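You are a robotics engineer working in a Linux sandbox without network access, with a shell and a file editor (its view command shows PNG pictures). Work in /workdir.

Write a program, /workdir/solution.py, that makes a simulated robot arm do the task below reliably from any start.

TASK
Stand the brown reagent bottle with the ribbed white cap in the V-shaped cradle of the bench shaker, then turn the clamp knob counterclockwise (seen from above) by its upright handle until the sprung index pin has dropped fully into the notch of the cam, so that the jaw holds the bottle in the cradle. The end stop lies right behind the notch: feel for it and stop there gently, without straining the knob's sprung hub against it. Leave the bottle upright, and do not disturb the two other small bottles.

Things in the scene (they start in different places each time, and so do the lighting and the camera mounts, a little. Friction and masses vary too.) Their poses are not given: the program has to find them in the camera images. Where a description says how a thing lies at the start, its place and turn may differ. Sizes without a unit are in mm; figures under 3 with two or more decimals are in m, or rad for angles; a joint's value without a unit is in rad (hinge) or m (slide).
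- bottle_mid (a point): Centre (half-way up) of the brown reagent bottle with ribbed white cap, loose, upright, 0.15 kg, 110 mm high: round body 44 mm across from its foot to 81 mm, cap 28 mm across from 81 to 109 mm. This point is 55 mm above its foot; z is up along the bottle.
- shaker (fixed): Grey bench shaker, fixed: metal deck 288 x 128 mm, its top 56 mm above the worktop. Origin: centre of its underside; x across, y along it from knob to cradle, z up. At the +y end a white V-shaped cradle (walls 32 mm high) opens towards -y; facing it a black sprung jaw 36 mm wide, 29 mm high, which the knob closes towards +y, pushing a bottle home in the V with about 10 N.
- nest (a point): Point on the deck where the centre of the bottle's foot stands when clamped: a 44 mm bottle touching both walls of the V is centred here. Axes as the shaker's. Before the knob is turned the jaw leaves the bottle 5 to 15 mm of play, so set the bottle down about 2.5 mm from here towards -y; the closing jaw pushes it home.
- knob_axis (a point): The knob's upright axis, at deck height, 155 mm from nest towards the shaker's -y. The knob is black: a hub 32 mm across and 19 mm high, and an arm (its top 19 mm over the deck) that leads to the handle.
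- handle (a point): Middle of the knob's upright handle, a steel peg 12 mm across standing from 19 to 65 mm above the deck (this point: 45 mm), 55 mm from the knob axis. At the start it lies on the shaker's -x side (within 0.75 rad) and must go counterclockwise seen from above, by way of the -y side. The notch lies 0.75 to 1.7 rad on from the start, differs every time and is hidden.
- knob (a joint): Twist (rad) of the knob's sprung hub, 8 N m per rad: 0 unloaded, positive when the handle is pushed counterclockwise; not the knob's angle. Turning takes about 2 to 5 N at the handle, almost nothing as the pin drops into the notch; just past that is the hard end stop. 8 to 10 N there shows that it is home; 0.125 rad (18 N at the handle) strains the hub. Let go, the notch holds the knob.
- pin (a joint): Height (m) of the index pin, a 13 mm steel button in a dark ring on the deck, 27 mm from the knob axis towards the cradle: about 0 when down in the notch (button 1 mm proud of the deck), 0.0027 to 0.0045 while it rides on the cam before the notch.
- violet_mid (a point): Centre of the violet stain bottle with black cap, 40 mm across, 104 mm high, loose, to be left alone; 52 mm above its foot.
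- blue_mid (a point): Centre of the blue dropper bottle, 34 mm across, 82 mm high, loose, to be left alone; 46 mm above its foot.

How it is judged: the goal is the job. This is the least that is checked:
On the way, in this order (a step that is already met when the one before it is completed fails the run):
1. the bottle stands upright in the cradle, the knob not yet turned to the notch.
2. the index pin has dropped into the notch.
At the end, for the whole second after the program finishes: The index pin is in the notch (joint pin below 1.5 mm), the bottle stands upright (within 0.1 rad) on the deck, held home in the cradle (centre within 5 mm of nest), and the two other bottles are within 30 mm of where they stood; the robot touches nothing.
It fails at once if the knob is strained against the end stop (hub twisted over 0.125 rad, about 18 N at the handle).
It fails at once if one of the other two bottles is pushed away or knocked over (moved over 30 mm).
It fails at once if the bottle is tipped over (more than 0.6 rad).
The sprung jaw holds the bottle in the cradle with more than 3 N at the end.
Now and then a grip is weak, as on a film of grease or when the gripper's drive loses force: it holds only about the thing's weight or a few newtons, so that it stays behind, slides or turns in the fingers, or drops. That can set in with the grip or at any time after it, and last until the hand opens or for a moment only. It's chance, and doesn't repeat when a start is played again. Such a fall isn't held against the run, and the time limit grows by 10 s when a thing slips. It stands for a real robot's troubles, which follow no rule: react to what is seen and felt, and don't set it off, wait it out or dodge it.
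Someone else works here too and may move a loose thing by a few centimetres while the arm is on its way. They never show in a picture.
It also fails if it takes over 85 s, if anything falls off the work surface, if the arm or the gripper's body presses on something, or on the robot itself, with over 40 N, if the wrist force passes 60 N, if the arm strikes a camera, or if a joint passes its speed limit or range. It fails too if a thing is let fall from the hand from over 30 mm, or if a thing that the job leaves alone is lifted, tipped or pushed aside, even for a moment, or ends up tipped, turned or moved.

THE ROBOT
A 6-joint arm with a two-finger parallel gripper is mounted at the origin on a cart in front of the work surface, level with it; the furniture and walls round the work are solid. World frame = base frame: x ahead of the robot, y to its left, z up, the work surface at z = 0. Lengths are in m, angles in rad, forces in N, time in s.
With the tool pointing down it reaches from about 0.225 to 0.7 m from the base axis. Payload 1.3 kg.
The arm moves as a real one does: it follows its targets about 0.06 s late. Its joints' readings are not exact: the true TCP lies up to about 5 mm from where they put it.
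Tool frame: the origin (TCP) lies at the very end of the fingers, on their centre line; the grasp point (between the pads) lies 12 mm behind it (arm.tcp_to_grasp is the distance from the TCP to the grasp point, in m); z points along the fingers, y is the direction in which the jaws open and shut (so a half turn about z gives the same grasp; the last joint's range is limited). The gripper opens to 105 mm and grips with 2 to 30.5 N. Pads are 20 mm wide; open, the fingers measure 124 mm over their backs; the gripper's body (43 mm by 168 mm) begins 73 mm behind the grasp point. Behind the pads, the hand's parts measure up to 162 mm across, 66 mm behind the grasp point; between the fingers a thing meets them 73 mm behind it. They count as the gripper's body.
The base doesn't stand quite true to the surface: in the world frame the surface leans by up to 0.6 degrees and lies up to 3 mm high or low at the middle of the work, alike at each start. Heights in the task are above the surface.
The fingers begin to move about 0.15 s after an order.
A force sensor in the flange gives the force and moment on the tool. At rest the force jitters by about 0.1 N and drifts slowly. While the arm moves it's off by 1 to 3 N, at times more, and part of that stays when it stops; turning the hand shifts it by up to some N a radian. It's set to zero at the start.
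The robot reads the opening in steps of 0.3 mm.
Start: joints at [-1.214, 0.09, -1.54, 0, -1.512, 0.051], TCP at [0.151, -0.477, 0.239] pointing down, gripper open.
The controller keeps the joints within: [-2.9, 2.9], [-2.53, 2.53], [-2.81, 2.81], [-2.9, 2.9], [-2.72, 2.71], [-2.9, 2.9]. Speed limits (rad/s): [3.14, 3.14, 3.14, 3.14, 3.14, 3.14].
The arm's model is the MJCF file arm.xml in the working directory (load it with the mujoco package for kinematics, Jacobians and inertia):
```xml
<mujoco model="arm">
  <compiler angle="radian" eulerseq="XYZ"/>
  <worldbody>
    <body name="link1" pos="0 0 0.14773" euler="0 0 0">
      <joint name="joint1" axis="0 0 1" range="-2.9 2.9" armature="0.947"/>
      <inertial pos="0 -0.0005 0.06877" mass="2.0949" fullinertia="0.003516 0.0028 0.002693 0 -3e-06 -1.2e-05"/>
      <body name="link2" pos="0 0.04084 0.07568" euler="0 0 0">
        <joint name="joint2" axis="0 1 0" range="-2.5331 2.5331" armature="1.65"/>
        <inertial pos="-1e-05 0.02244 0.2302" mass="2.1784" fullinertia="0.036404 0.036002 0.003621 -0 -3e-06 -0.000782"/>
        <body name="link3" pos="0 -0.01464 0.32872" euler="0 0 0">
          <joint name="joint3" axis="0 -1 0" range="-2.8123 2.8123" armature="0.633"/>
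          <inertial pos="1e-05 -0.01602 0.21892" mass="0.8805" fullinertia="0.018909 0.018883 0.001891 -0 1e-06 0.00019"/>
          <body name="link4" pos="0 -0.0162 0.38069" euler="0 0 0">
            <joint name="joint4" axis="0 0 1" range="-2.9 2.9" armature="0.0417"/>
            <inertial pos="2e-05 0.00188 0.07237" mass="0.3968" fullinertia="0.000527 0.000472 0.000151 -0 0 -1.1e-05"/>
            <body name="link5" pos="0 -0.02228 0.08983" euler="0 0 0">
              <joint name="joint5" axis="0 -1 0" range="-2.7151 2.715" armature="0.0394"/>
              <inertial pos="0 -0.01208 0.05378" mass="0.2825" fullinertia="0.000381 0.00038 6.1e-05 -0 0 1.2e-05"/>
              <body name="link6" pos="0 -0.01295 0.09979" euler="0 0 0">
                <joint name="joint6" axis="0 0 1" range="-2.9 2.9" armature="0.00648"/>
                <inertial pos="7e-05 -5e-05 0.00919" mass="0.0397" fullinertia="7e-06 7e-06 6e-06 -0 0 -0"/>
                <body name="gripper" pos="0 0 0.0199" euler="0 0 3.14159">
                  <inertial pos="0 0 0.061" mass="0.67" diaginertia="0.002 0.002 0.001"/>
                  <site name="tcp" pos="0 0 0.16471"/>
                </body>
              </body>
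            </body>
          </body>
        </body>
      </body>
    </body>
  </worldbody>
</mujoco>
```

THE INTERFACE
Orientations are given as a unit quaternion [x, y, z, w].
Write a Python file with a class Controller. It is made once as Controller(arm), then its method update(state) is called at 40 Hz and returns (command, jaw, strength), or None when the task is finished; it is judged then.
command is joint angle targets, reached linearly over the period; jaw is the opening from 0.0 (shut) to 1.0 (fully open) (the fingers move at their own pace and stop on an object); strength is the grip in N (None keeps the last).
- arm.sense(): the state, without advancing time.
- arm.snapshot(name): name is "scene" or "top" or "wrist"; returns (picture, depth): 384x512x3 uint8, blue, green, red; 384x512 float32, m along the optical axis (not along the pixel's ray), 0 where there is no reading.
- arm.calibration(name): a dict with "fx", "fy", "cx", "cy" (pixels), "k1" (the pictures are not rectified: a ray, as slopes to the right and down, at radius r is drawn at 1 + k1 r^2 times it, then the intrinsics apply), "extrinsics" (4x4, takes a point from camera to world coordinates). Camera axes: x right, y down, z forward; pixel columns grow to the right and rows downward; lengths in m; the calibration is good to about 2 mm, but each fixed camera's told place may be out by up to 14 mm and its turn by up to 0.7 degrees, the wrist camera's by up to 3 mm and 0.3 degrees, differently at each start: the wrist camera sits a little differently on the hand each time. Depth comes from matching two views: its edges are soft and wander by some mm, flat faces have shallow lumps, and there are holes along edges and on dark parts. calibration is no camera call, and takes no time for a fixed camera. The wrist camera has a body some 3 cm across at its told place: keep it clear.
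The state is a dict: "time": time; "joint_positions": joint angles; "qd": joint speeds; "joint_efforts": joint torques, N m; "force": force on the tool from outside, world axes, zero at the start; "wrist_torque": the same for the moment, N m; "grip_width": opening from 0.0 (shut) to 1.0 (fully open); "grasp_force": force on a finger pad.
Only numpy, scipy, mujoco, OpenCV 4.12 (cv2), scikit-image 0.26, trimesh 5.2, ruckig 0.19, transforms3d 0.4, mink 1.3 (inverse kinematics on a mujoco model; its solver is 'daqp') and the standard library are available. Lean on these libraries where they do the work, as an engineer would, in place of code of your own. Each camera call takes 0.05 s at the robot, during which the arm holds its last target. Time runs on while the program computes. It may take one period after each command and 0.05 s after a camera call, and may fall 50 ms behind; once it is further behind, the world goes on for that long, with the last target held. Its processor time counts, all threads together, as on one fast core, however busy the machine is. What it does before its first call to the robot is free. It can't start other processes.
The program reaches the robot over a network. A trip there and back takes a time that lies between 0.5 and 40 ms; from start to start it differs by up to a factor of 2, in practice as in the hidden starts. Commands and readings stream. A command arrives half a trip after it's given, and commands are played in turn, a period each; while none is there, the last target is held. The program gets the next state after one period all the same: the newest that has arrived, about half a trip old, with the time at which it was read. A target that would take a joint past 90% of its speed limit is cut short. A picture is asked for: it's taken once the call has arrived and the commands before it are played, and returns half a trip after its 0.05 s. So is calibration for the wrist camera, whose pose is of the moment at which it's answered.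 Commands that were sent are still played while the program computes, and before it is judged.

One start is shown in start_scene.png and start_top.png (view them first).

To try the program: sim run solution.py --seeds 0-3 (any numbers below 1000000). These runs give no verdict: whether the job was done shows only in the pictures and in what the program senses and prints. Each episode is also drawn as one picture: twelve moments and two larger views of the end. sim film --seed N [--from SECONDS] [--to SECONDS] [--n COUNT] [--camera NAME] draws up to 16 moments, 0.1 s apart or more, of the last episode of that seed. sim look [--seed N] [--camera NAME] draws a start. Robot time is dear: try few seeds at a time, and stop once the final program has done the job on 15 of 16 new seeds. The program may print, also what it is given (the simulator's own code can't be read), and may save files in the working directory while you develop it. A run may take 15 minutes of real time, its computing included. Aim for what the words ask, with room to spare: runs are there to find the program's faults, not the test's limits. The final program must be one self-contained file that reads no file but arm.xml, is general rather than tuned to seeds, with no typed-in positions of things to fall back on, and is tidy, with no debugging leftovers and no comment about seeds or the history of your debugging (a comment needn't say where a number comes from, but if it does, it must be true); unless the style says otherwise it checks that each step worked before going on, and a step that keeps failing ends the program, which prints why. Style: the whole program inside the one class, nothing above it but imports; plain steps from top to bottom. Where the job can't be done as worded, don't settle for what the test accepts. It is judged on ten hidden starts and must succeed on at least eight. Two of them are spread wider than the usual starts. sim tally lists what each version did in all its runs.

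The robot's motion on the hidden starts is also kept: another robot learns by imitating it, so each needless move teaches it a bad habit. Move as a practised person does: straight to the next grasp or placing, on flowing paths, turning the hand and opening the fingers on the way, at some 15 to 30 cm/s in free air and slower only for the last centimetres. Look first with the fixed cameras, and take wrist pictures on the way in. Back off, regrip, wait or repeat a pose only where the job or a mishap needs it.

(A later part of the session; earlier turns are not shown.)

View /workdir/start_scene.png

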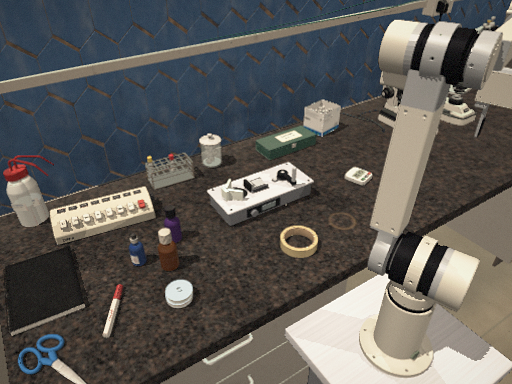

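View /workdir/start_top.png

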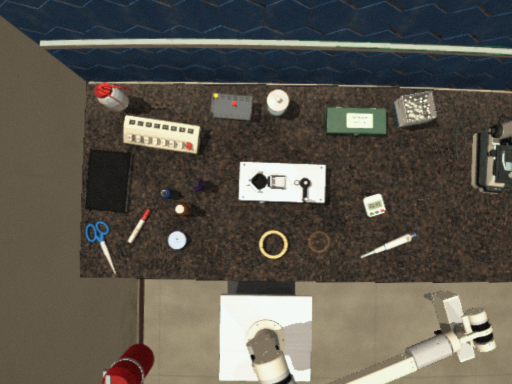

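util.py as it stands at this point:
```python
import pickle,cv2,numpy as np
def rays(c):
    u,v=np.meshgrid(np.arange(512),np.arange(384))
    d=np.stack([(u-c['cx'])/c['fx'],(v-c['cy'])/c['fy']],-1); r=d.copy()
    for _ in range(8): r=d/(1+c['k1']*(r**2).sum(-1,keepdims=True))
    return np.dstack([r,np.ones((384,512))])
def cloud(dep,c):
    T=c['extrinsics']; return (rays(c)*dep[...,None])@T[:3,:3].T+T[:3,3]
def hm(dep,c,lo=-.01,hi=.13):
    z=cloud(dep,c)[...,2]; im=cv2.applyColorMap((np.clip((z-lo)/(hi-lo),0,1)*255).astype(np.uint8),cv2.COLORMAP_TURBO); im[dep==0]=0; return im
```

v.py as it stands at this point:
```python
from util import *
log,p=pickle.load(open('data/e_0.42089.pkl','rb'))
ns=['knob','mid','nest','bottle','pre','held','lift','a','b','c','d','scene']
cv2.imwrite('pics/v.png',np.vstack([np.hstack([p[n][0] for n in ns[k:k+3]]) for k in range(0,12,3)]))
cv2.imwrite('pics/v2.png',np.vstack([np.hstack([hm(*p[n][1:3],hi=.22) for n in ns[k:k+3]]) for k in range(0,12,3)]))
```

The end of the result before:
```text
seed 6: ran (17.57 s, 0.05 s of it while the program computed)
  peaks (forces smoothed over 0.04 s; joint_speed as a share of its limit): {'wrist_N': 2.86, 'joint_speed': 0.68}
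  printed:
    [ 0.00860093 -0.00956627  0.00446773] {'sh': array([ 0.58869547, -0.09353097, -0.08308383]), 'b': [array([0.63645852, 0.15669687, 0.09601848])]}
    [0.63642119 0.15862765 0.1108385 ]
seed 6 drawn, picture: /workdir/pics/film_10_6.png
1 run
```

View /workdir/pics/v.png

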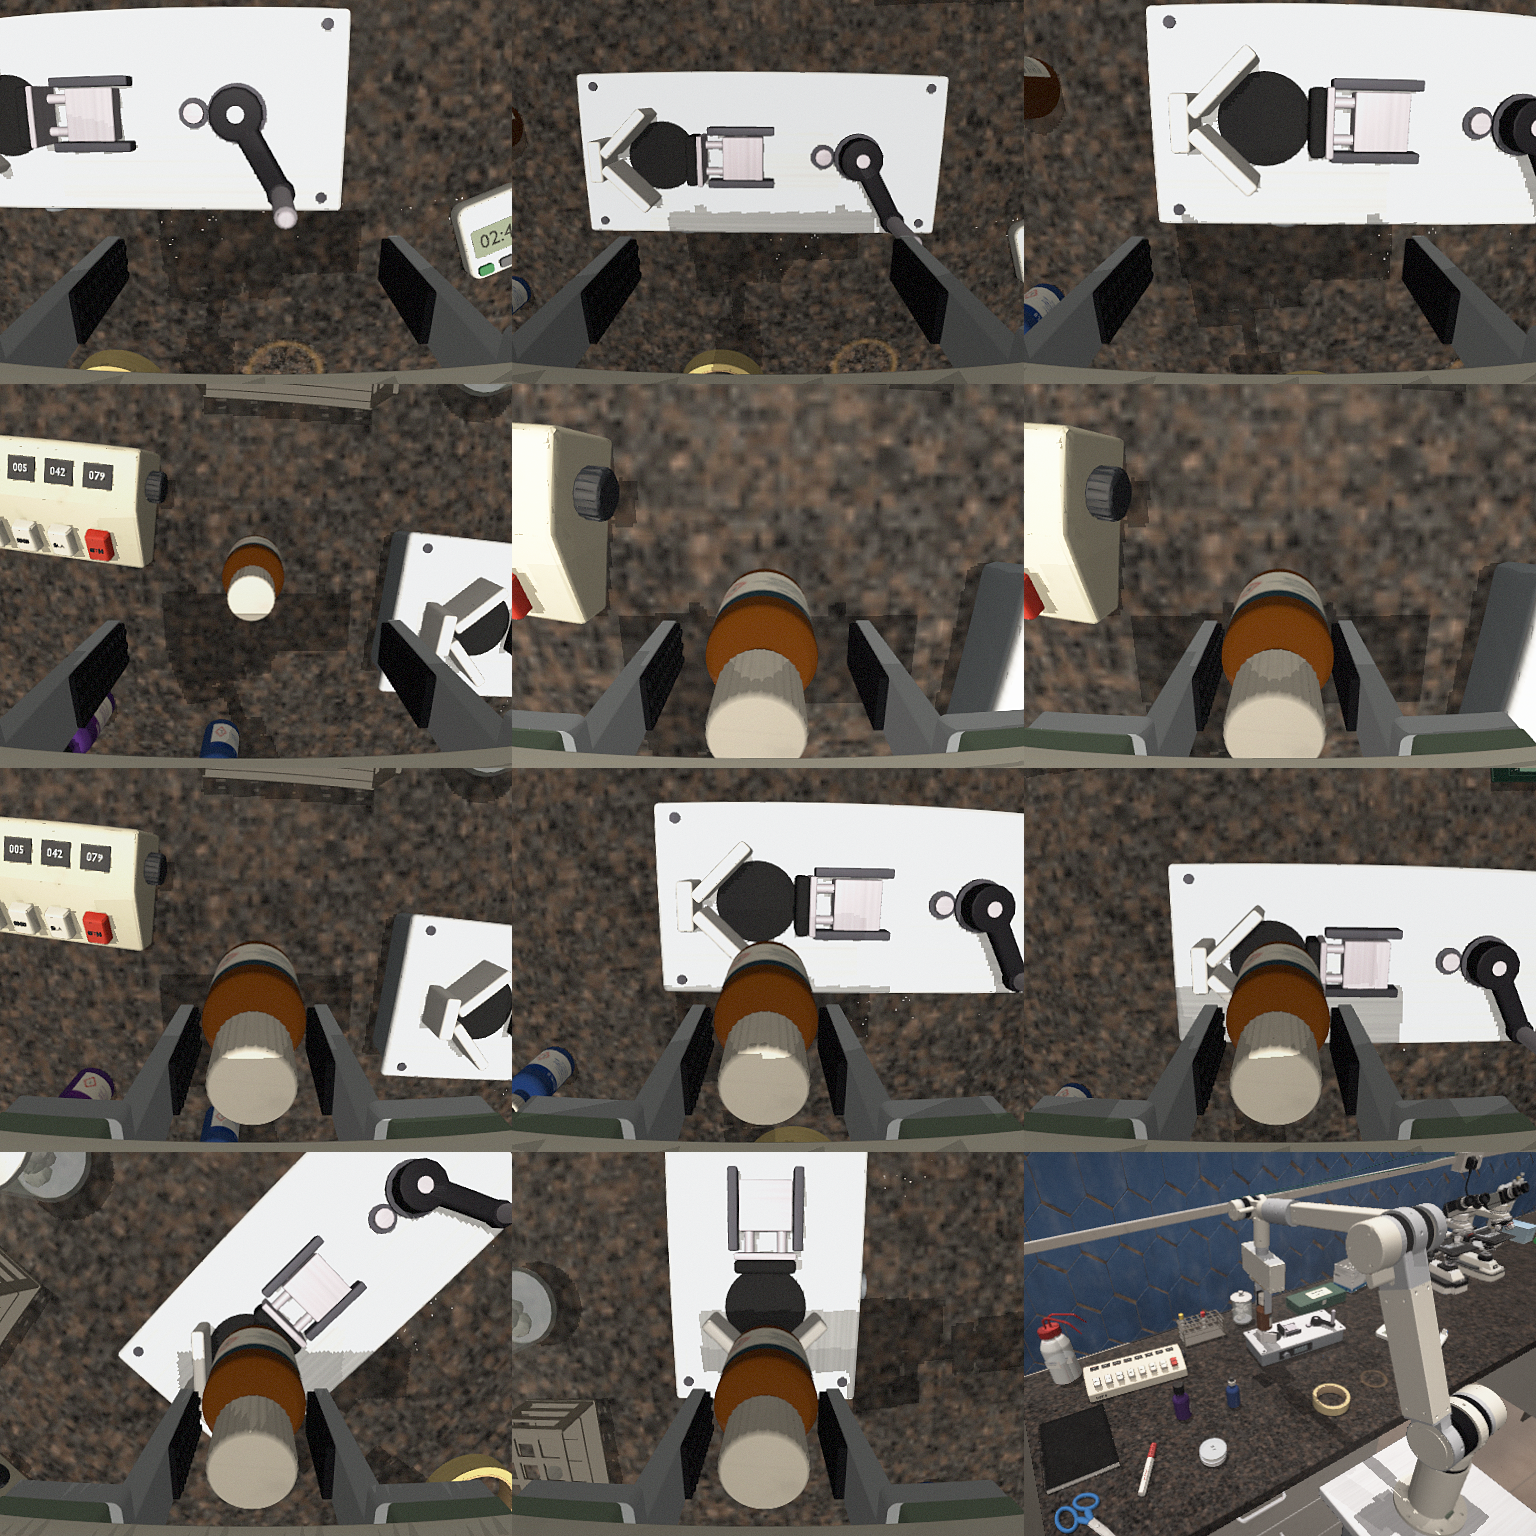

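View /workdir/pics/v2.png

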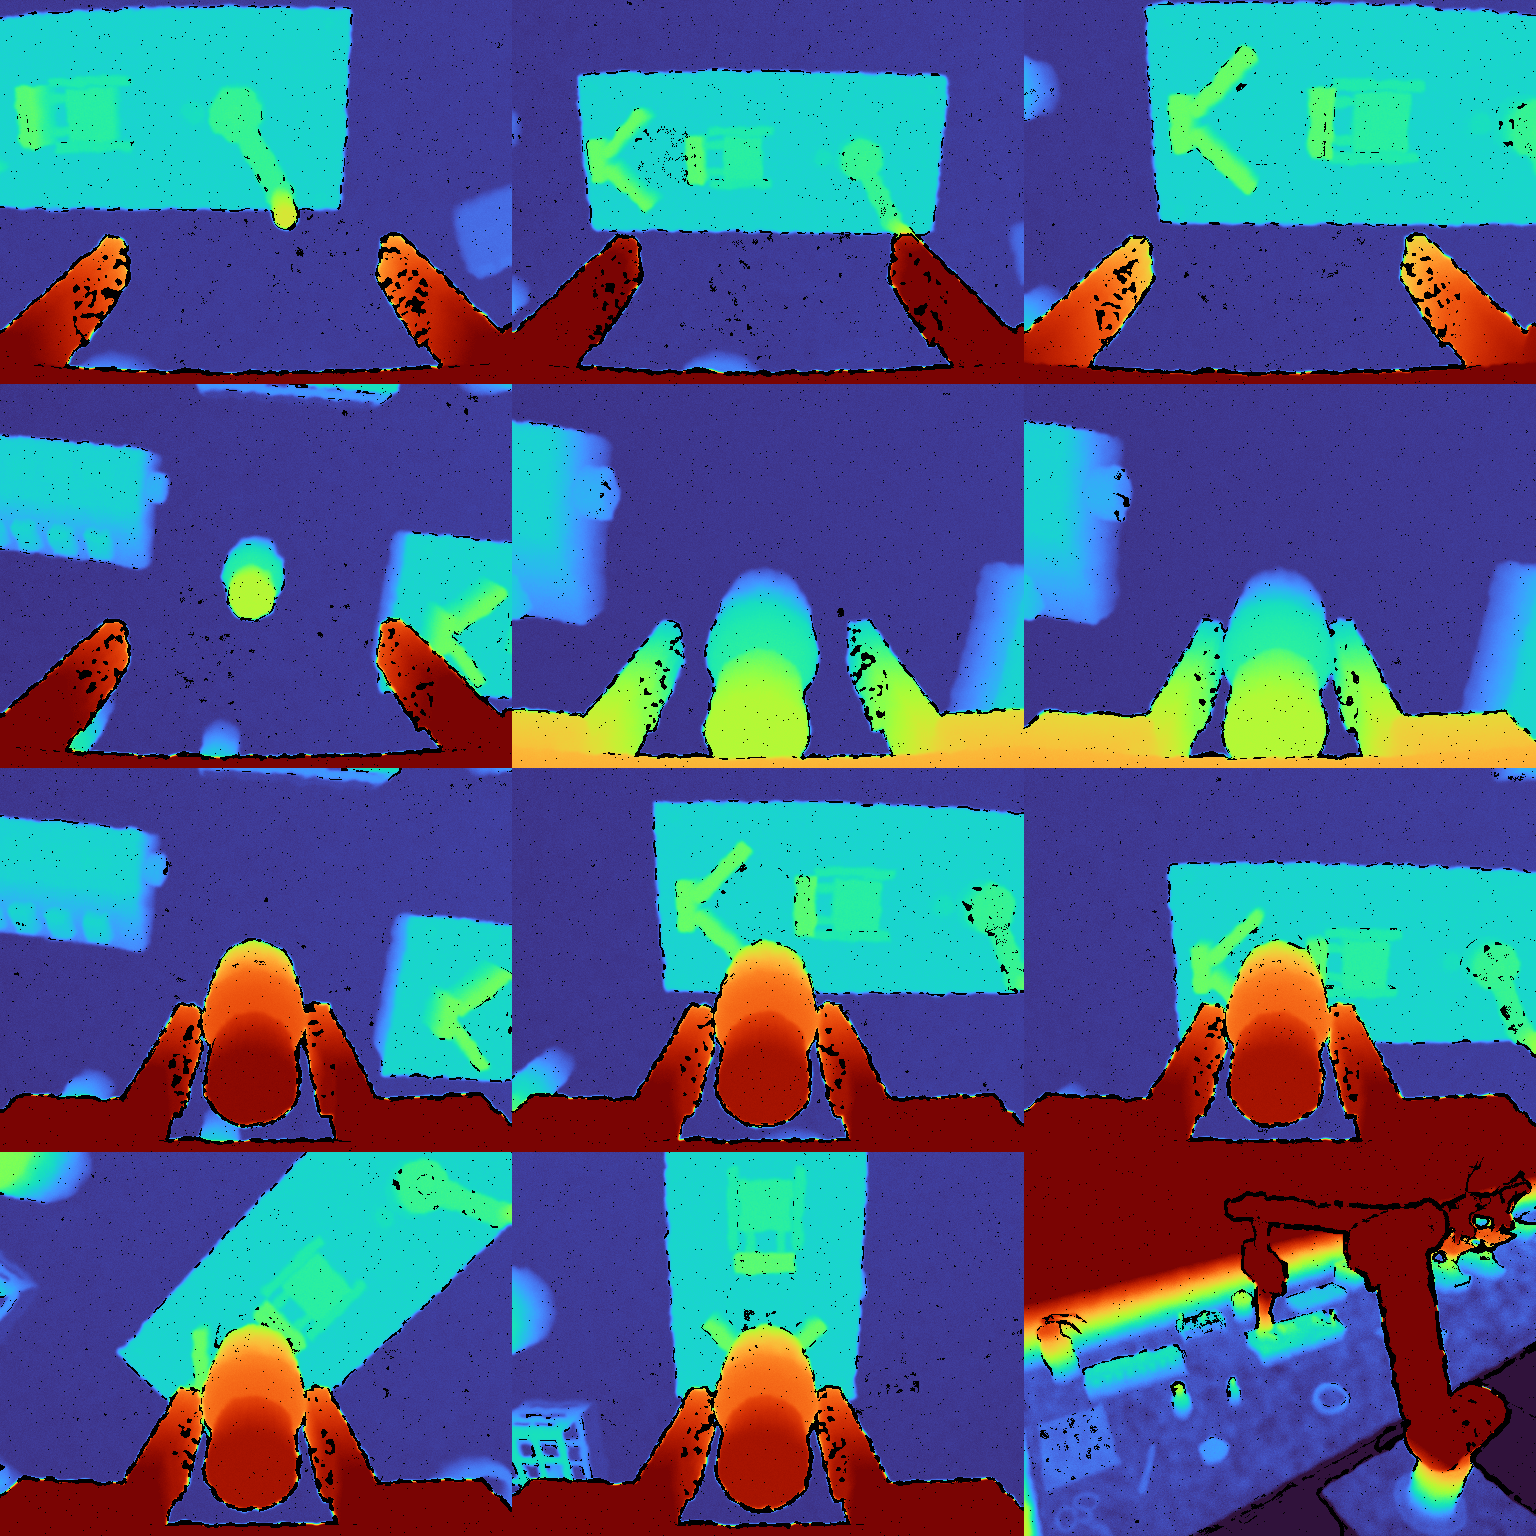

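```bash
cd /workdir; python3 -c "import matplotlib; print(matplotlib.__version__)"; cat > v.py <<'E'
from util import *
np.set_printoptions(precision=4,suppress=True,linewidth=200)
log,p=pickle.load(open('data/e_0.42089.pkl','rb'))
for l in log:
    if 9.9<l['time']<12.8 or int(l['time']*40)%10==0: print('%.3f'%l['time'],l['pose'],((l['T'][:3,3]-l['pose'][:3])*1e3).round(1),l['force'].round(2),l['wrist_torque'].round(2),'%.1f %.1f'%(l['grip_width']*105,l['grasp_force']),l['jaw'])
for n in p:
    if n in('top','scene'):continue
    im,dep,c,T=p[n]; print(n,(np.linalg.inv(T)@c['extrinsics'])[:3,3],c['extrinsics'][:3,3])
for n in ['pre','held','lift','a','d']:
    im,dep,c,T=p[n]; c=dict(c,extrinsics=np.linalg.inv(T)@c['extrinsics']); P=cloud(dep,c)[dep>0]
    P=P[(abs(P[:,1])<.008)&(abs(P[:,0])<.04)&(P[:,2]>-.07)&(P[:,2]<.07)]
    print(n,[ (z,round(np.median(P[abs(P[:,2]-z/1e3)<.002,0])*1e3,1)) for z in range(-60,60,10)], np.median(P[(abs(P[:,0])<.008),2]))
E
python3 v.py 2>/dev/null
```

```text
0.000 [ 0.1503 -0.4762  0.2372 -1.2651] [-0. -0.  0.] [0. 0. 0.] [ 0.   -0.01  0.01] 105.1 0.0 1.0
0.250 [ 0.1518 -0.4749  0.2369 -1.2603] [-1.5 -1.1 -0.1] [-0.19 -0.24  0.25] [-0.01  0.03  0.01] 105.1 0.0 1.0
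0.500 [ 0.1628 -0.466   0.2343 -1.226 ] [-5.1 -4.1  1. ] [-0.7  -0.41  0.42] [-0.01  0.03  0.02] 105.1 0.0 1.0
0.750 [ 0.1885 -0.445   0.2284 -1.1454] [-9.2 -7.5  2.1] [-1.8  -0.56  1.84] [-0.    0.03  0.01] 105.1 0.0 1.0
1.000 [ 0.2294 -0.4116  0.2189 -1.017 ] [-13.5 -10.9   3.1] [-1.39  0.65  0.45] [-0.01  0.06  0.02] 105.1 0.0 1.0
1.250 [ 0.2824 -0.3684  0.2067 -0.8509] [-16.6 -13.3   4. ] [ 0.13 -0.86  0.64] [-0.    0.07 -0.02] 105.1 0.0 1.0
1.500 [ 0.3418 -0.32    0.1929 -0.6646] [-17.8 -14.3   7.3] [-4.31 -1.02  0.22] [ 0.01  0.1  -0.02] 105.1 0.0 1.0
1.750 [ 0.4009 -0.2718  0.1792 -0.4794] [-19.  -12.1   5. ] [-3.7  -0.07 -1.05] [-0.    0.11 -0.05] 105.1 0.0 1.0
2.000 [ 0.4528 -0.2294  0.1672 -0.3164] [-16.3 -10.    4.6] [-3.22 -0.42 -0.34] [-0.01  0.11 -0.06] 105.1 0.0 1.0
2.250 [ 0.4924 -0.1972  0.1581 -0.1925] [-12.1  -6.6   3.7] [-4.55 -1.02 -0.2 ] [-0.01  0.13 -0.09] 105.1 0.0 1.0
2.500 [ 0.5165 -0.1775  0.1525 -0.1168] [-6.2 -3.7  2. ] [-3.72 -1.69  0.55] [-0.02  0.12 -0.08] 105.1 0.0 1.0
2.750 [ 0.5262 -0.1696  0.1503 -0.0865] [-1.7 -1.1  0.3] [-4.74 -1.31 -0.17] [-0.04  0.14 -0.1 ] 105.1 0.0 1.0
3.258 [ 0.5272 -0.1687  0.15   -0.0831] [-0.1 -0.  -0.1] [-4.4  -1.13 -0.04] [-0.04  0.13 -0.09] 105.1 0.0 1.0
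3.508 [ 0.5275 -0.1682  0.1503 -0.0831] [-0.3 -0.5 -0.3] [-4.48 -0.99  0.21] [-0.04  0.14 -0.09] 105.1 0.0 1.0
3.758 [ 0.5497 -0.1272  0.177  -0.0831] [-10.5 -19.2 -12.6] [-4.75 -2.81 -0.29] [-0.08  0.18 -0.09] 105.1 0.0 1.0
4.008 [ 0.5687 -0.0919  0.2    -0.0831] [ 0.3 -1.8 -0.2] [-4.18  0.1   0.32] [ 0.03  0.1  -0.1 ] 105.1 0.0 1.0
4.258 [ 0.5688 -0.0919  0.2    -0.0831] [1.2 1.2 1. ] [-4.61 -1.09  0.  ] [-0.04  0.13 -0.1 ] 105.1 0.0 1.0
4.508 [ 0.5687 -0.0918  0.2    -0.0831] [0.8 0.2 0.8] [-4.6  -1.23  0.02] [-0.04  0.13 -0.09] 105.1 0.0 1.0
4.767 [ 0.5622 -0.0706  0.1807 -0.0831] [  4.3 -15.7   9.9] [-3.94 -2.9   1.3 ] [-0.13  0.13 -0.09] 105.1 0.0 1.0
5.017 [ 0.5466 -0.0196  0.1345 -0.0831] [  1.7 -13.3   6.1] [-3.97  0.57  0.31] [ 0.    0.15 -0.1 ] 105.1 0.0 1.0
5.267 [ 0.5451 -0.0146  0.13   -0.0831] [-1.6 -0.6 -3.2] [-5.02 -1.25 -0.28] [-0.04  0.15 -0.1 ] 105.1 0.0 1.0
5.517 [ 0.5451 -0.0146  0.13   -0.0831] [-1.1 -0.6 -1.4] [-4.73 -0.79  0.43] [-0.04  0.15 -0.1 ] 105.1 0.0 1.0
5.767 [ 0.5451 -0.0146  0.1332 -0.0831] [-0.3 -0.6 -3.4] [-5.14 -0.75  0.17] [-0.03  0.15 -0.12] 105.1 0.0 1.0
6.017 [ 0.5451 -0.0146  0.1625 -0.0831] [ 0.1 -0.1 -9.1] [-5.18 -1.4  -0.16] [-0.02  0.14 -0.1 ] 105.1 0.0 1.0
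6.267 [ 0.5453 -0.0142  0.17   -0.0829] [ 0.5 -0.5  1.5] [-4.76 -0.7  -0.13] [-0.03  0.15 -0.09] 105.1 0.0 1.0
6.517 [ 0.5587  0.0108  0.17   -0.0707] [ -6.6 -12.8   3.2] [-5.68 -1.49 -0.41] [-0.07  0.19 -0.11] 105.1 0.0 1.0
6.767 [ 0.5927  0.0746  0.17   -0.0398] [-11.3 -21.3   2.6] [-4.02 -0.79 -0.76] [-0.04  0.15 -0.1 ] 105.1 0.0 1.0
7.017 [ 0.6253  0.1358  0.17   -0.0101] [ -7.9 -14.    2.5] [-5.03 -0.83  0.54] [-0.02  0.15 -0.11] 105.1 0.0 1.0
7.267 [ 0.6364  0.1566  0.17   -0.0001] [-0.7 -0.1  1.6] [-4.67 -0.37  0.12] [-0.01  0.14 -0.11] 105.1 0.0 1.0
7.517 [0.6365 0.1567 0.17   0.    ] [0.  1.1 1. ] [-4.66 -1.45  0.34] [-0.06  0.15 -0.1 ] 105.1 0.0 1.0
7.750 [0.6365 0.1568 0.1682 0.    ] [-0.   1.   2.8] [-4.65 -1.28  0.33] [-0.05  0.15 -0.1 ] 105.1 0.0 0.65
8.000 [0.6364 0.1581 0.1403 0.    ] [ 0.9 -0.2 11.5] [-4.25 -1.5  -0.15] [-0.06  0.14 -0.1 ] 75.6 0.0 0.65
8.250 [0.6364 0.1586 0.1299 0.    ] [-0.5 -1.1 -1.4] [-4.46 -0.96 -0.48] [-0.04  0.14 -0.11] 68.4 0.0 0.65
8.500 [0.6364 0.1586 0.1208 0.    ] [ 1.  -0.7  6.1] [-4.95 -0.79  0.6 ] [-0.03  0.16 -0.11] 68.1 0.0 0.65
8.750 [0.6364 0.1586 0.0933 0.    ] [ 0.3 -0.3  9.8] [-5.07 -1.1   1.03] [-0.04  0.16 -0.11] 68.1 0.0 0.65
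9.000 [0.6364 0.1586 0.0635 0.    ] [-0.3 -0.1  7. ] [-4.44 -0.51  0.88] [-0.03  0.15 -0.11] 68.1 0.0 0.65
9.250 [0.6364 0.1586 0.0505 0.    ] [-0.3 -0.1  1.1] [-4.87 -1.69  0.11] [-0.06  0.15 -0.1 ] 68.1 0.0 0.65
9.500 [0.6364 0.1586 0.05   0.    ] [ 0.  -0.  -0.2] [-4.43 -1.92  0.29] [-0.06  0.13 -0.1 ] 68.1 0.0 0.65
9.750 [0.6364 0.1586 0.05   0.    ] [ 0.   0.  -0.2] [-4.71 -1.79  0.07] [-0.07  0.14 -0.08] 68.1 0.0 0
9.925 [0.6364 0.1586 0.05   0.    ] [ 0.   0.1 -0.1] [-4.42 -0.66 -0.39] [-0.43  0.1  -0.11] 43.6 9.9 0
9.950 [0.6364 0.1586 0.05   0.    ] [ 0.   0.1 -0.1] [-4.27 -2.19  0.65] [-0.22  0.11 -0.09] 43.6 20.0 0
9.975 [0.6364 0.1586 0.05   0.    ] [ 0.   0.1 -0.1] [-4.56 -1.33  0.85] [-0.11  0.15 -0.11] 43.6 20.0 0
10.000 [0.6364 0.1586 0.05   0.    ] [ 0.   0.2 -0.1] [-4.69 -1.45  0.9 ] [-0.15  0.14 -0.11] 43.6 20.0 0
10.025 [0.6364 0.1586 0.05   0.    ] [-0.   0.2 -0.1] [-4.48 -1.38  1.06] [-0.1   0.14 -0.1 ] 43.6 20.0 0
10.050 [0.6364 0.1586 0.05   0.    ] [-0.   0.1 -0.2] [-4.46 -1.41  0.97] [-0.12  0.15 -0.1 ] 43.6 20.0 0
10.075 [0.6364 0.1586 0.05   0.    ] [ 0.   0.2 -0.1] [-4.66 -1.44  1.02] [-0.13  0.14 -0.11] 43.6 20.0 0
10.100 [0.6364 0.1586 0.05   0.    ] [-0.   0.1 -0.1] [-4.67 -1.25  1.  ] [-0.11  0.14 -0.11] 43.6 20.0 0
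10.125 [0.6364 0.1586 0.05   0.    ] [ 0.   0.1 -0.1] [-4.58 -1.08  0.99] [-0.1   0.15 -0.1 ] 43.6 11.2 0
10.150 [0.6364 0.1586 0.05   0.    ] [ 0.   0.2 -0.1] [-4.49 -1.13  0.71] [-0.08  0.14 -0.09] 43.9 6.7 0
10.175 [0.6364 0.1586 0.05   0.    ] [ 0.   0.2 -0.2] [-4.47 -1.12  0.64] [-0.08  0.15 -0.1 ] 43.9 5.6 0
10.200 [0.6364 0.1586 0.05   0.    ] [ 0.   0.1 -0.2] [-4.6  -1.22  0.74] [-0.07  0.13 -0.1 ] 43.9 5.3 0
10.225 [0.6364 0.1586 0.05   0.    ] [-0.   0.2 -0.1] [-4.69 -1.31  0.72] [-0.07  0.14 -0.11] 43.9 5.1 0
10.250 [0.6364 0.1586 0.05   0.    ] [-0.   0.1 -0.2] [-4.74 -1.16  0.65] [-0.08  0.14 -0.08] 43.9 5.1 0
10.275 [0.6364 0.1586 0.05   0.    ] [ 0.   0.1 -0.1] [-4.47 -1.    0.61] [-0.07  0.14 -0.1 ] 43.9 5.1 0
10.300 [0.6364 0.1586 0.05   0.    ] [-0.   0.2 -0.2] [-4.54 -1.23  0.74] [-0.06  0.14 -0.11] 43.9 5.1 0
10.325 [0.6364 0.1586 0.05   0.    ] [-0.   0.1 -0.2] [-4.71 -1.27  0.53] [-0.07  0.15 -0.1 ] 43.9 5.1 0
10.350 [0.6364 0.1586 0.05   0.    ] [-0.   0.2 -0.2] [-4.78 -1.05  0.53] [-0.07  0.15 -0.1 ] 43.9 5.1 0
10.375 [0.6364 0.1586 0.05   0.    ] [ 0.   0.1 -0.2] [-4.56 -1.14  0.78] [-0.07  0.14 -0.1 ] 43.9 5.1 0
10.400 [0.6364 0.1586 0.05   0.    ] [-0.   0.2 -0.2] [-4.69 -1.15  0.89] [-0.08  0.13 -0.1 ] 43.9 5.1 0
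10.425 [0.6364 0.1586 0.05   0.    ] [-0.   0.2 -0.1] [-4.56 -1.15  0.55] [-0.07  0.14 -0.09] 43.9 5.1 0
10.450 [0.6364 0.1586 0.05   0.    ] [ 0.   0.2 -0.1] [-4.66 -1.09  0.67] [-0.08  0.14 -0.1 ] 43.9 5.1 0
10.475 [0.6364 0.1586 0.05   0.    ] [-0.   0.1 -0.1] [-4.51 -1.36  0.55] [-0.08  0.14 -0.09] 43.9 5.1 0
10.500 [0.6364 0.1586 0.05   0.    ] [-0.   0.2 -0.2] [-4.54 -1.2   0.79] [-0.07  0.13 -0.1 ] 43.9 5.1 0
10.525 [0.6364 0.1586 0.05   0.    ] [ 0.   0.1 -0.1] [-4.6  -1.11  0.73] [-0.07  0.14 -0.1 ] 43.9 5.1 0
10.550 [0.6364 0.1586 0.05   0.    ] [-0.   0.2 -0.2] [-4.63 -1.14  0.73] [-0.07  0.14 -0.11] 43.9 5.1 0
10.575 [0.6364 0.1586 0.05   0.    ] [-0.   0.1 -0.1] [-4.53 -1.16  0.72] [-0.06  0.15 -0.11] 43.9 5.1 0
10.600 [0.6364 0.1586 0.05   0.    ] [-0.   0.2 -0.2] [-4.63 -1.1   0.8 ] [-0.06  0.13 -0.11] 43.9 5.1 0
10.625 [0.6364 0.1586 0.0501 0.    ] [ 0.   0.1 -0.2] [-4.46 -1.01  0.68] [-0.07  0.13 -0.09] 43.9 5.1 0
10.700 [0.6364 0.1586 0.0504 0.    ] [ 0.   0.1 -0.6] [-4.61 -1.01  0.78] [-0.08  0.14 -0.11] 43.9 5.1 0
10.725 [0.6364 0.1586 0.0514 0.    ] [-0.   0.2 -1.5] [-4.75 -1.28  0.7 ] [-0.08  0.15 -0.1 ] 43.9 5.1 0
10.750 [0.6364 0.1586 0.0531 0.    ] [-0.   0.2 -3.2] [-4.72 -1.3   0.66] [-0.08  0.15 -0.11] 43.9 5.1 0
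10.775 [0.6364 0.1586 0.0557 0.    ] [-0.1  0.1 -5.8] [-3.94 -1.26  0.12] [-0.06  0.09 -0.11] 43.9 5.1 0
10.800 [0.6364 0.1586 0.0592 0.    ] [-0.5  0.  -9.3] [-3.93 -0.98 -0.02] [-0.02  0.05 -0.11] 43.9 5.1 0
10.825 [0.6364 0.1586 0.0636 0.    ] [ -1.5  -0.2 -13.7] [-3.67 -1.07 -0.95] [-0.02  0.05 -0.09] 43.9 5.1 0
10.850 [0.6364 0.1586 0.069  0.    ] [ -2.7  -0.7 -18.4] [-4.35 -1.41 -1.43] [-0.05  0.13 -0.09] 43.9 5.1 0
10.875 [0.6364 0.1586 0.0752 0.    ] [ -3.9  -0.9 -22.9] [-4.75 -1.57 -1.95] [-0.03  0.16 -0.11] 43.9 5.1 0
10.900 [0.6364 0.1586 0.0821 0.    ] [ -4.6  -1.1 -26.6] [-5.04 -1.94 -1.32] [-0.03  0.15 -0.12] 43.9 5.1 0
10.925 [0.6364 0.1586 0.0896 0.    ] [ -4.8  -1.2 -29.5] [-4.98 -0.72 -1.11] [-0.01  0.12 -0.11] 43.9 5.1 0
10.950 [0.6364 0.1586 0.0976 0.    ] [ -5.   -1.2 -31.8] [-5.59 -1.74 -3.45] [-0.05  0.11 -0.12] 43.6 20.0 0
10.975 [0.6364 0.1586 0.1058 0.    ] [ -5.1  -1.3 -33.4] [-5.54 -1.98 -2.55] [-0.04  0.17 -0.11] 43.6 20.0 0
11.000 [0.6364 0.1586 0.1142 0.    ] [ -4.9  -1.3 -34.3] [-4.64 -0.96 -1.54] [-0.04  0.14 -0.11] 43.6 20.0 0
11.025 [0.6364 0.1586 0.1224 0.    ] [ -4.7  -1.2 -34.4] [-6.27 -0.36 -0.92] [-0.05  0.13 -0.1 ] 43.6 20.0 0
11.050 [0.6364 0.1586 0.1304 0.    ] [ -4.3  -1.1 -33.8] [-6.03 -0.77 -1.91] [-0.03  0.14 -0.11] 43.6 20.0 0
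11.075 [0.6364 0.1586 0.1379 0.    ] [ -3.9  -0.9 -32.4] [-5.7  -0.76 -0.93] [-0.03  0.12 -0.12] 43.6 20.0 0
11.100 [0.6364 0.1586 0.1448 0.    ] [ -3.4  -0.9 -30.6] [-5.93 -1.04 -1.09] [-0.03  0.15 -0.1 ] 43.6 20.0 0
11.125 [0.6364 0.1586 0.151  0.    ] [ -2.9  -0.7 -28.2] [-5.05 -1.17 -0.21] [-0.04  0.12 -0.11] 43.6 20.0 0
11.150 [0.6364 0.1586 0.1564 0.    ] [ -2.5  -0.6 -25.3] [-3.12 -0.53 -0.62] [-0.02  0.13 -0.12] 43.6 20.0 0
11.175 [0.6364 0.1586 0.1608 0.    ] [ -2.1  -0.4 -22.2] [-3.67 -2.03 -0.38] [-0.04  0.16 -0.13] 43.6 20.0 0
11.200 [0.6364 0.1586 0.1643 0.    ] [ -1.7  -0.4 -18.9] [-3.37 -1.36 -0.66] [-0.03  0.13 -0.1 ] 43.6 20.0 0
11.225 [0.6364 0.1586 0.1669 0.    ] [ -1.3  -0.3 -15.5] [-4.61 -1.08 -0.3 ] [-0.03  0.14 -0.11] 43.6 20.0 0
11.250 [0.6364 0.1586 0.1686 0.    ] [ -1.1  -0.1 -12.3] [-4.6  -1.38 -0.67] [-0.03  0.12 -0.1 ] 43.6 20.0 0
11.275 [0.6364 0.1586 0.1696 0.    ] [-0.9 -0.1 -9.4] [-5.51 -1.95  0.26] [-0.05  0.14 -0.11] 43.6 20.0 0
11.300 [0.6364 0.1586 0.1699 0.    ] [-0.7 -0.  -6.8] [-5.34 -1.65 -0.56] [-0.04  0.15 -0.13] 43.6 20.0 0
11.325 [0.6364 0.1586 0.17   0.    ] [-0.6 -0.  -5. ] [-4.86 -0.96 -0.39] [-0.04  0.15 -0.11] 43.6 20.0 0
11.350 [0.6364 0.1586 0.17   0.    ] [-0.7  0.  -3.8] [-4.69 -1.02 -0.74] [-0.04  0.13 -0.11] 43.6 20.0 0
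11.375 [0.6364 0.1586 0.17   0.    ] [-0.7 -0.1 -3.4] [-4.87 -1.32 -1.16] [-0.03  0.13 -0.12] 43.6 20.0 0
11.400 [0.6364 0.1586 0.17   0.    ] [-0.9 -0.1 -3.4] [-5.03 -1.16 -1.47] [-0.03  0.15 -0.11] 43.6 20.0 0
11.425 [0.6364 0.1586 0.17   0.    ] [-1.  -0.1 -3.5] [-5.39 -1.27 -2.06] [-0.04  0.17 -0.12] 43.6 20.0 0
11.450 [0.6364 0.1586 0.17   0.    ] [-1.  -0.1 -3.4] [-4.95 -1.33 -1.72] [-0.04  0.15 -0.11] 43.6 20.0 0
11.475 [0.6364 0.1586 0.17   0.    ] [-1.  -0.1 -3.3] [-4.96 -1.09 -1.27] [-0.04  0.13 -0.12] 43.6 20.0 0
11.500 [0.6364 0.1586 0.17   0.    ] [-1.  -0.2 -3.4] [-4.94 -1.21 -2.04] [-0.04  0.14 -0.12] 43.6 20.0 0
11.525 [0.6364 0.1586 0.17   0.    ] [-1.  -0.1 -3.4] [-4.82 -1.16 -1.82] [-0.03  0.15 -0.1 ] 43.6 20.0 0
11.550 [0.6364 0.1586 0.17   0.    ] [-1.  -0.1 -3.3] [-4.75 -1.14 -1.48] [-0.04  0.13 -0.12] 43.6 20.0 0
11.575 [0.6364 0.1586 0.17   0.    ] [-1.  -0.1 -3.2] [-4.63 -1.48 -1.93] [-0.04  0.15 -0.12] 43.6 20.0 0
11.600 [0.6364 0.1586 0.17   0.    ] [-1.  -0.1 -3. ] [-4.9  -1.23 -1.78] [-0.03  0.13 -0.1 ] 43.6 20.0 0
11.625 [ 0.6364  0.1586  0.17   -0.    ] [-1.  -0.1 -2.8] [-4.63 -1.2  -1.82] [-0.02  0.14 -0.11] 43.6 20.0 0
11.708 [ 0.6364  0.1585  0.17   -0.0001] [-0.8  0.  -2. ] [-4.35 -1.24 -1.32] [-0.04  0.15 -0.1 ] 43.6 20.0 0
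11.733 [ 0.6362  0.1582  0.17   -0.0002] [-0.5  0.4 -1.7] [-4.62 -0.82 -1.78] [-0.04  0.14 -0.11] 43.6 20.0 0
11.758 [ 0.6359  0.1576  0.1699 -0.0005] [-0.2  1.  -1.4] [-4.4  -0.67 -1.46] [-0.04  0.14 -0.11] 43.6 20.0 0
11.783 [ 0.6355  0.1566  0.1699 -0.001 ] [ 0.2  2.  -1.1] [-4.55 -1.11 -1.67] [-0.04  0.14 -0.12] 43.6 20.0 0
11.808 [ 0.6349  0.1553  0.1698 -0.0016] [ 0.9  3.3 -0.6] [-4.76 -1.27 -1.66] [-0.04  0.15 -0.11] 43.6 20.0 0
11.833 [ 0.634   0.1535  0.1697 -0.0024] [1.8 5.1 0.3] [-3.94 -0.81 -1.92] [ 0.03  0.1  -0.12] 43.6 20.0 0
11.858 [ 0.633   0.1513  0.1696 -0.0035] [2.7 6.9 1.2] [-4.25 -0.76 -1.13] [ 0.02  0.13 -0.11] 43.6 20.0 0
11.883 [ 0.6317  0.1485  0.1694 -0.0048] [3.8 8.8 2. ] [-4.6  -0.41 -0.91] [ 0.04  0.1  -0.11] 43.6 20.0 0
11.908 [ 0.6302  0.1453  0.1692 -0.0063] [ 4.7 10.6  2.4] [-4.11 -0.38 -1.06] [ 0.05  0.1  -0.12] 43.6 20.0 0
11.933 [ 0.6285  0.1416  0.169  -0.0081] [ 5.5 12.2  2.6] [-3.78 -0.55 -0.84] [ 0.04  0.1  -0.09] 43.6 20.0 0
11.958 [ 0.6265  0.1374  0.1688 -0.0101] [ 6.2 13.7  2.7] [-4.31 -1.05 -1.72] [ 0.04  0.11 -0.12] 43.6 20.0 0
11.983 [ 0.6243  0.1327  0.1685 -0.0124] [ 6.8 15.2  2.6] [-4.8  -0.75 -0.8 ] [ 0.03  0.12 -0.12] 43.6 20.0 0
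12.008 [ 0.6219  0.1276  0.1682 -0.0148] [ 7.4 16.6  2.6] [-4.76 -0.75 -1.06] [ 0.04  0.12 -0.11] 43.6 20.0 0
12.033 [ 0.6193  0.1221  0.1679 -0.0174] [ 8.  17.9  2.5] [-5.1  -0.25 -1.68] [ 0.03  0.12 -0.11] 43.6 20.0 0
12.058 [ 0.6166  0.1162  0.1676 -0.0203] [ 8.6 19.2  2.5] [-5.49 -0.99 -1.05] [ 0.01  0.13 -0.11] 43.6 20.0 0
12.083 [ 0.6137  0.1099  0.1672 -0.0232] [ 9.1 20.3  2.5] [-5.14 -0.2  -0.99] [ 0.01  0.13 -0.12] 43.6 20.0 0
12.108 [ 0.6106  0.1034  0.1668 -0.0264] [ 9.6 21.2  2.5] [-4.82 -0.7  -1.26] [ 0.01  0.14 -0.1 ] 43.6 20.0 0
12.133 [ 0.6074  0.0966  0.1664 -0.0296] [10.  22.1  2.5] [-3.8  -0.52 -0.93] [ 0.03  0.11 -0.11] 43.6 20.0 0
12.158 [ 0.6041  0.0896  0.166  -0.033 ] [10.3 22.8  2.6] [-4.07  0.   -1.28] [ 0.01  0.11 -0.11] 43.6 20.0 0
12.183 [ 0.6008  0.0824  0.1656 -0.0364] [10.6 23.3  2.6] [-3.97  0.17 -1.53] [-0.    0.13 -0.11] 43.6 20.0 0
12.208 [ 0.5974  0.0752  0.1652 -0.0398] [10.7 23.6  2.7] [-4.44  0.12 -0.83] [ 0.01  0.13 -0.1 ] 43.6 20.0 0
12.233 [ 0.594   0.068   0.1648 -0.0433] [10.9 23.8  2.7] [-4.22 -0.2  -1.6 ] [-0.01  0.13 -0.11] 43.6 20.0 0
12.258 [ 0.5907  0.0607  0.1644 -0.0467] [10.9 23.8  2.8] [-4.86 -1.24 -1.31] [-0.02  0.14 -0.1 ] 43.6 20.0 0
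12.283 [ 0.5873  0.0536  0.164  -0.0501] [10.8 23.6  2.8] [-4.6  -1.42 -2.02] [-0.03  0.16 -0.12] 43.6 20.0 0
12.308 [ 0.5841  0.0466  0.1636 -0.0535] [10.7 23.2  2.8] [-4.08 -0.46 -0.4 ] [-0.04  0.16 -0.13] 43.6 20.0 0
12.333 [ 0.5809  0.0398  0.1632 -0.0567] [10.5 22.8  2.9] [-3.23 -0.97 -1.67] [-0.06  0.16 -0.1 ] 43.6 20.0 0
12.358 [ 0.5778  0.0332  0.1628 -0.0598] [10.2 22.   2.9] [-2.96 -2.1  -0.33] [-0.07  0.17 -0.1 ] 43.6 20.0 0
12.383 [ 0.5749  0.027   0.1624 -0.0628] [ 9.9 21.2  2.9] [-4.02 -1.32 -1.34] [-0.06  0.16 -0.13] 43.6 20.0 0
12.408 [ 0.5721  0.0211  0.1621 -0.0656] [ 9.4 20.1  2.9] [-5.24 -0.74 -1.22] [-0.04  0.16 -0.12] 43.6 20.0 0
12.433 [ 0.5695  0.0155  0.1618 -0.0683] [ 8.9 19.   2.9] [-4.82 -0.95 -1.28] [-0.07  0.17 -0.11] 43.6 20.0 0
12.458 [ 0.5672  0.0104  0.1615 -0.0707] [ 8.4 17.7  2.9] [-4.52 -1.29 -1.86] [-0.07  0.17 -0.11] 43.6 20.0 0
12.483 [ 0.565   0.0057  0.1612 -0.073 ] [ 7.8 16.4  2.9] [-4.33 -0.39 -1.58] [-0.09  0.17 -0.1 ] 43.6 20.0 0
12.508 [ 0.563   0.0015  0.161  -0.075 ] [ 7.2 14.9  2.8] [-4.29 -1.18 -2.09] [-0.09  0.16 -0.09] 43.6 20.0 0
12.533 [ 0.5613 -0.0022  0.1608 -0.0767] [ 6.5 13.4  2.8] [-5.28 -1.   -1.32] [-0.1   0.18 -0.1 ] 43.6 20.0 0
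12.558 [ 0.5598 -0.0054  0.1606 -0.0783] [ 5.8 11.8  2.8] [-5.11 -1.15 -1.64] [-0.09  0.18 -0.11] 43.6 20.0 0
12.583 [ 0.5585 -0.0081  0.1604 -0.0796] [ 5.1 10.3  2.7] [-4.5  -2.16 -1.85] [-0.08  0.16 -0.09] 43.6 20.0 0
12.608 [ 0.5575 -0.0104  0.1603 -0.0806] [4.4 8.7 2.7] [-3.91 -2.54 -1.63] [-0.09  0.16 -0.09] 43.6 20.0 0
12.633 [ 0.5566 -0.0121  0.1602 -0.0815] [3.8 7.2 2.6] [-4.08 -2.19 -1.15] [-0.08  0.18 -0.1 ] 43.6 20.0 0
12.658 [ 0.556  -0.0135  0.1601 -0.0821] [3.1 5.7 2.4] [-5.02 -1.56 -0.91] [-0.09  0.17 -0.1 ] 43.6 20.0 0
12.683 [ 0.5556 -0.0144  0.1601 -0.0826] [2.5 4.4 2.2] [-5.47 -1.58 -1.63] [-0.09  0.17 -0.1 ] 43.6 20.0 0
12.708 [ 0.5553 -0.015   0.16   -0.0829] [1.9 3.1 2. ] [-5.64 -1.16 -1.49] [-0.09  0.17 -0.11] 43.6 20.0 0
12.733 [ 0.5551 -0.0153  0.16   -0.083 ] [1.4 2.  1.7] [-5.41 -1.4  -1.75] [-0.08  0.17 -0.1 ] 43.6 20.0 0
12.758 [ 0.5551 -0.0155  0.16   -0.0831] [1.  1.1 1.5] [-4.73 -1.46 -1.27] [-0.08  0.16 -0.09] 43.6 20.0 0
12.783 [ 0.5551 -0.0155  0.16   -0.0831] [0.7 0.6 1.3] [-4.74 -1.26 -1.42] [-0.07  0.16 -0.1 ] 43.6 20.0 0
13.008 [ 0.5551 -0.0155  0.16   -0.0831] [0.5 0.2 1. ] [-4.51 -0.44 -1.82] [-0.01  0.14 -0.11] 43.6 20.0 0
13.258 [ 0.5602 -0.0159  0.16   -0.0831] [-4.9  0.6  0.6] [-5.08 -0.64 -1.95] [-0.03  0.21 -0.1 ] 43.6 20.0 0
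13.508 [ 0.5898 -0.0184  0.16   -0.0831] [-9.1  1.1  1.2] [-4.71  0.11 -2.14] [-0.04  0.12 -0.1 ] 43.6 20.0 0
13.758 [ 0.5949 -0.0188  0.16   -0.0831] [-0.4  0.1  0.1] [-4.87 -0.97 -1.7 ] [-0.03  0.18 -0.1 ] 43.6 20.0 0
14.258 [ 0.5949 -0.0188  0.16   -0.2773] [-0.1 -0.   0. ] [-4.38 -0.9  -1.25] [-0.03  0.14 -0.07] 43.6 20.0 0
14.508 [ 0.5949 -0.0188  0.16   -0.7277] [-0.1 -0.   0. ] [-3.16  0.5  -1.23] [ 0.01  0.1  -0.03] 43.6 20.0 0
14.758 [ 0.5949 -0.0188  0.16   -0.8831] [-0.1 -0.   0. ] [-1.82  0.21 -1.34] [ 0.01  0.06 -0.02] 43.6 20.0 0
15.008 [ 0.5949 -0.0188  0.16   -0.8831] [-0.1  0.  -0. ] [-1.79  0.41 -1.4 ] [ 0.01  0.08 -0.01] 43.6 20.0 0
15.267 [ 0.5952 -0.0155  0.16   -0.956 ] [-0.1 -3.4  0. ] [-1.62  0.57 -1.94] [0.01 0.06 0.01] 43.6 20.0 0
15.517 [ 0.5968  0.0042  0.16   -1.3901] [-0.6 -9.5 -0.2] [-0.44 -1.51 -0.92] [-0.01  0.04  0.04] 43.6 20.0 0
15.767 [ 0.5978  0.016   0.16   -1.6508] [-0.  -3.4 -0.1] [ 1.06 -1.59 -2.12] [-0.01 -0.03  0.01] 43.6 20.0 0
16.017 [ 0.5978  0.0161  0.16   -1.6531] [ 0.1 -1.5 -0.2] [ 1.21 -1.48 -1.6 ] [-0.03 -0.02  0.  ] 43.6 20.0 0
knob0 [ 0.0652  0.0036 -0.1446] [ 0.5919 -0.1778  0.2946]
knob [ 0.0652  0.0036 -0.1446] [ 0.5919 -0.1778  0.2946]
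mid0 [ 0.0652  0.0036 -0.1446] [ 0.6344 -0.0992  0.346 ]
mid [ 0.0652  0.0036 -0.1447] [ 0.6338 -0.1007  0.3452]
nest0 [ 0.0652  0.0036 -0.1446] [ 0.6093 -0.0243  0.2703]
nest [ 0.0652  0.0036 -0.1446] [ 0.6094 -0.0243  0.2737]
bottle [ 0.0652  0.0036 -0.1446] [0.7015 0.1542 0.3157]
pre [ 0.0652  0.0036 -0.1446] [0.7017 0.155  0.1944]
held [ 0.0652  0.0036 -0.1446] [0.7017 0.1551 0.1945]
lift [ 0.0652  0.0036 -0.1446] [0.7013 0.155  0.312 ]
a [ 0.0652  0.0036 -0.1446] [ 0.6199 -0.0242  0.3053]
b [ 0.0652  0.0036 -0.1445] [ 0.6592 -0.0277  0.3049]
c [ 0.0652  0.0036 -0.1446] [ 0.6335 -0.0715  0.3049]
d [ 0.0652  0.0036 -0.1446] [ 0.5889 -0.0493  0.3045]
pre [(-60, np.float64(4.1)), (-50, np.float64(11.6)), (-40, np.float64(11.5)), (-30, np.float64(9.5)), (-20, np.float64(15.9)), (-10, np.float64(20.2)), (0, np.float64(20.4)), (10, np.float64(20.1)), (20, np.float64(20.5)), (30, np.float64(20.8)), (40, np.float64(20.5)), (50, np.float64(29.8))] -0.061344182032748294
held [(-60, np.float64(4.0)), (-50, np.float64(11.4)), (-40, np.float64(11.5)), (-30, np.float64(9.5)), (-20, np.float64(16.0)), (-10, np.float64(20.2)), (0, np.float64(20.3)), (10, np.float64(20.5)), (20, np.float64(20.4)), (30, np.float64(20.4)), (40, np.float64(19.9)), (50, np.float64(30.1))] -0.06133866154844422
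lift [(-60, np.float64(-10.2)), (-50, np.float64(3.1)), (-40, np.float64(13.7)), (-30, np.float64(13.6)), (-20, np.float64(12.8)), (-10, np.float64(14.5)), (0, np.float64(22.7)), (10, np.float64(23.5)), (20, np.float64(23.6)), (30, np.float64(23.8)), (40, np.float64(23.8)), (50, np.float64(23.6))] -0.048314857593394205
a [(-60, np.float64(nan)), (-50, np.float64(2.9)), (-40, np.float64(13.4)), (-30, np.float64(13.5)), (-20, np.float64(12.8)), (-10, np.float64(14.7)), (0, np.float64(22.5)), (10, np.float64(23.0)), (20, np.float64(23.4)), (30, np.float64(23.6)), (40, np.float64(23.8)), (50, np.float64(23.3))] -0.048357557062309625
d [(-60, np.float64(-9.4)), (-50, np.float64(2.9)), (-40, np.float64(13.6)), (-30, np.float64(13.7)), (-20, np.float64(12.7)), (-10, np.float64(14.6)), (0, np.float64(22.5)), (10, np.float64(23.1)), (20, np.float64(23.6)), (30, np.float64(23.9)), (40, np.float64(23.5)), (50, np.float64(23.1))] -0.04833829235122154
Traceback (most recent call last):
  File "<string>", line 1, in <module>
    import matplotlib; print(matplotlib.__version__)
    ^^^^^^^^^^^^^^^^^
ModuleNotFoundError: No module named 'matplotlib'
```

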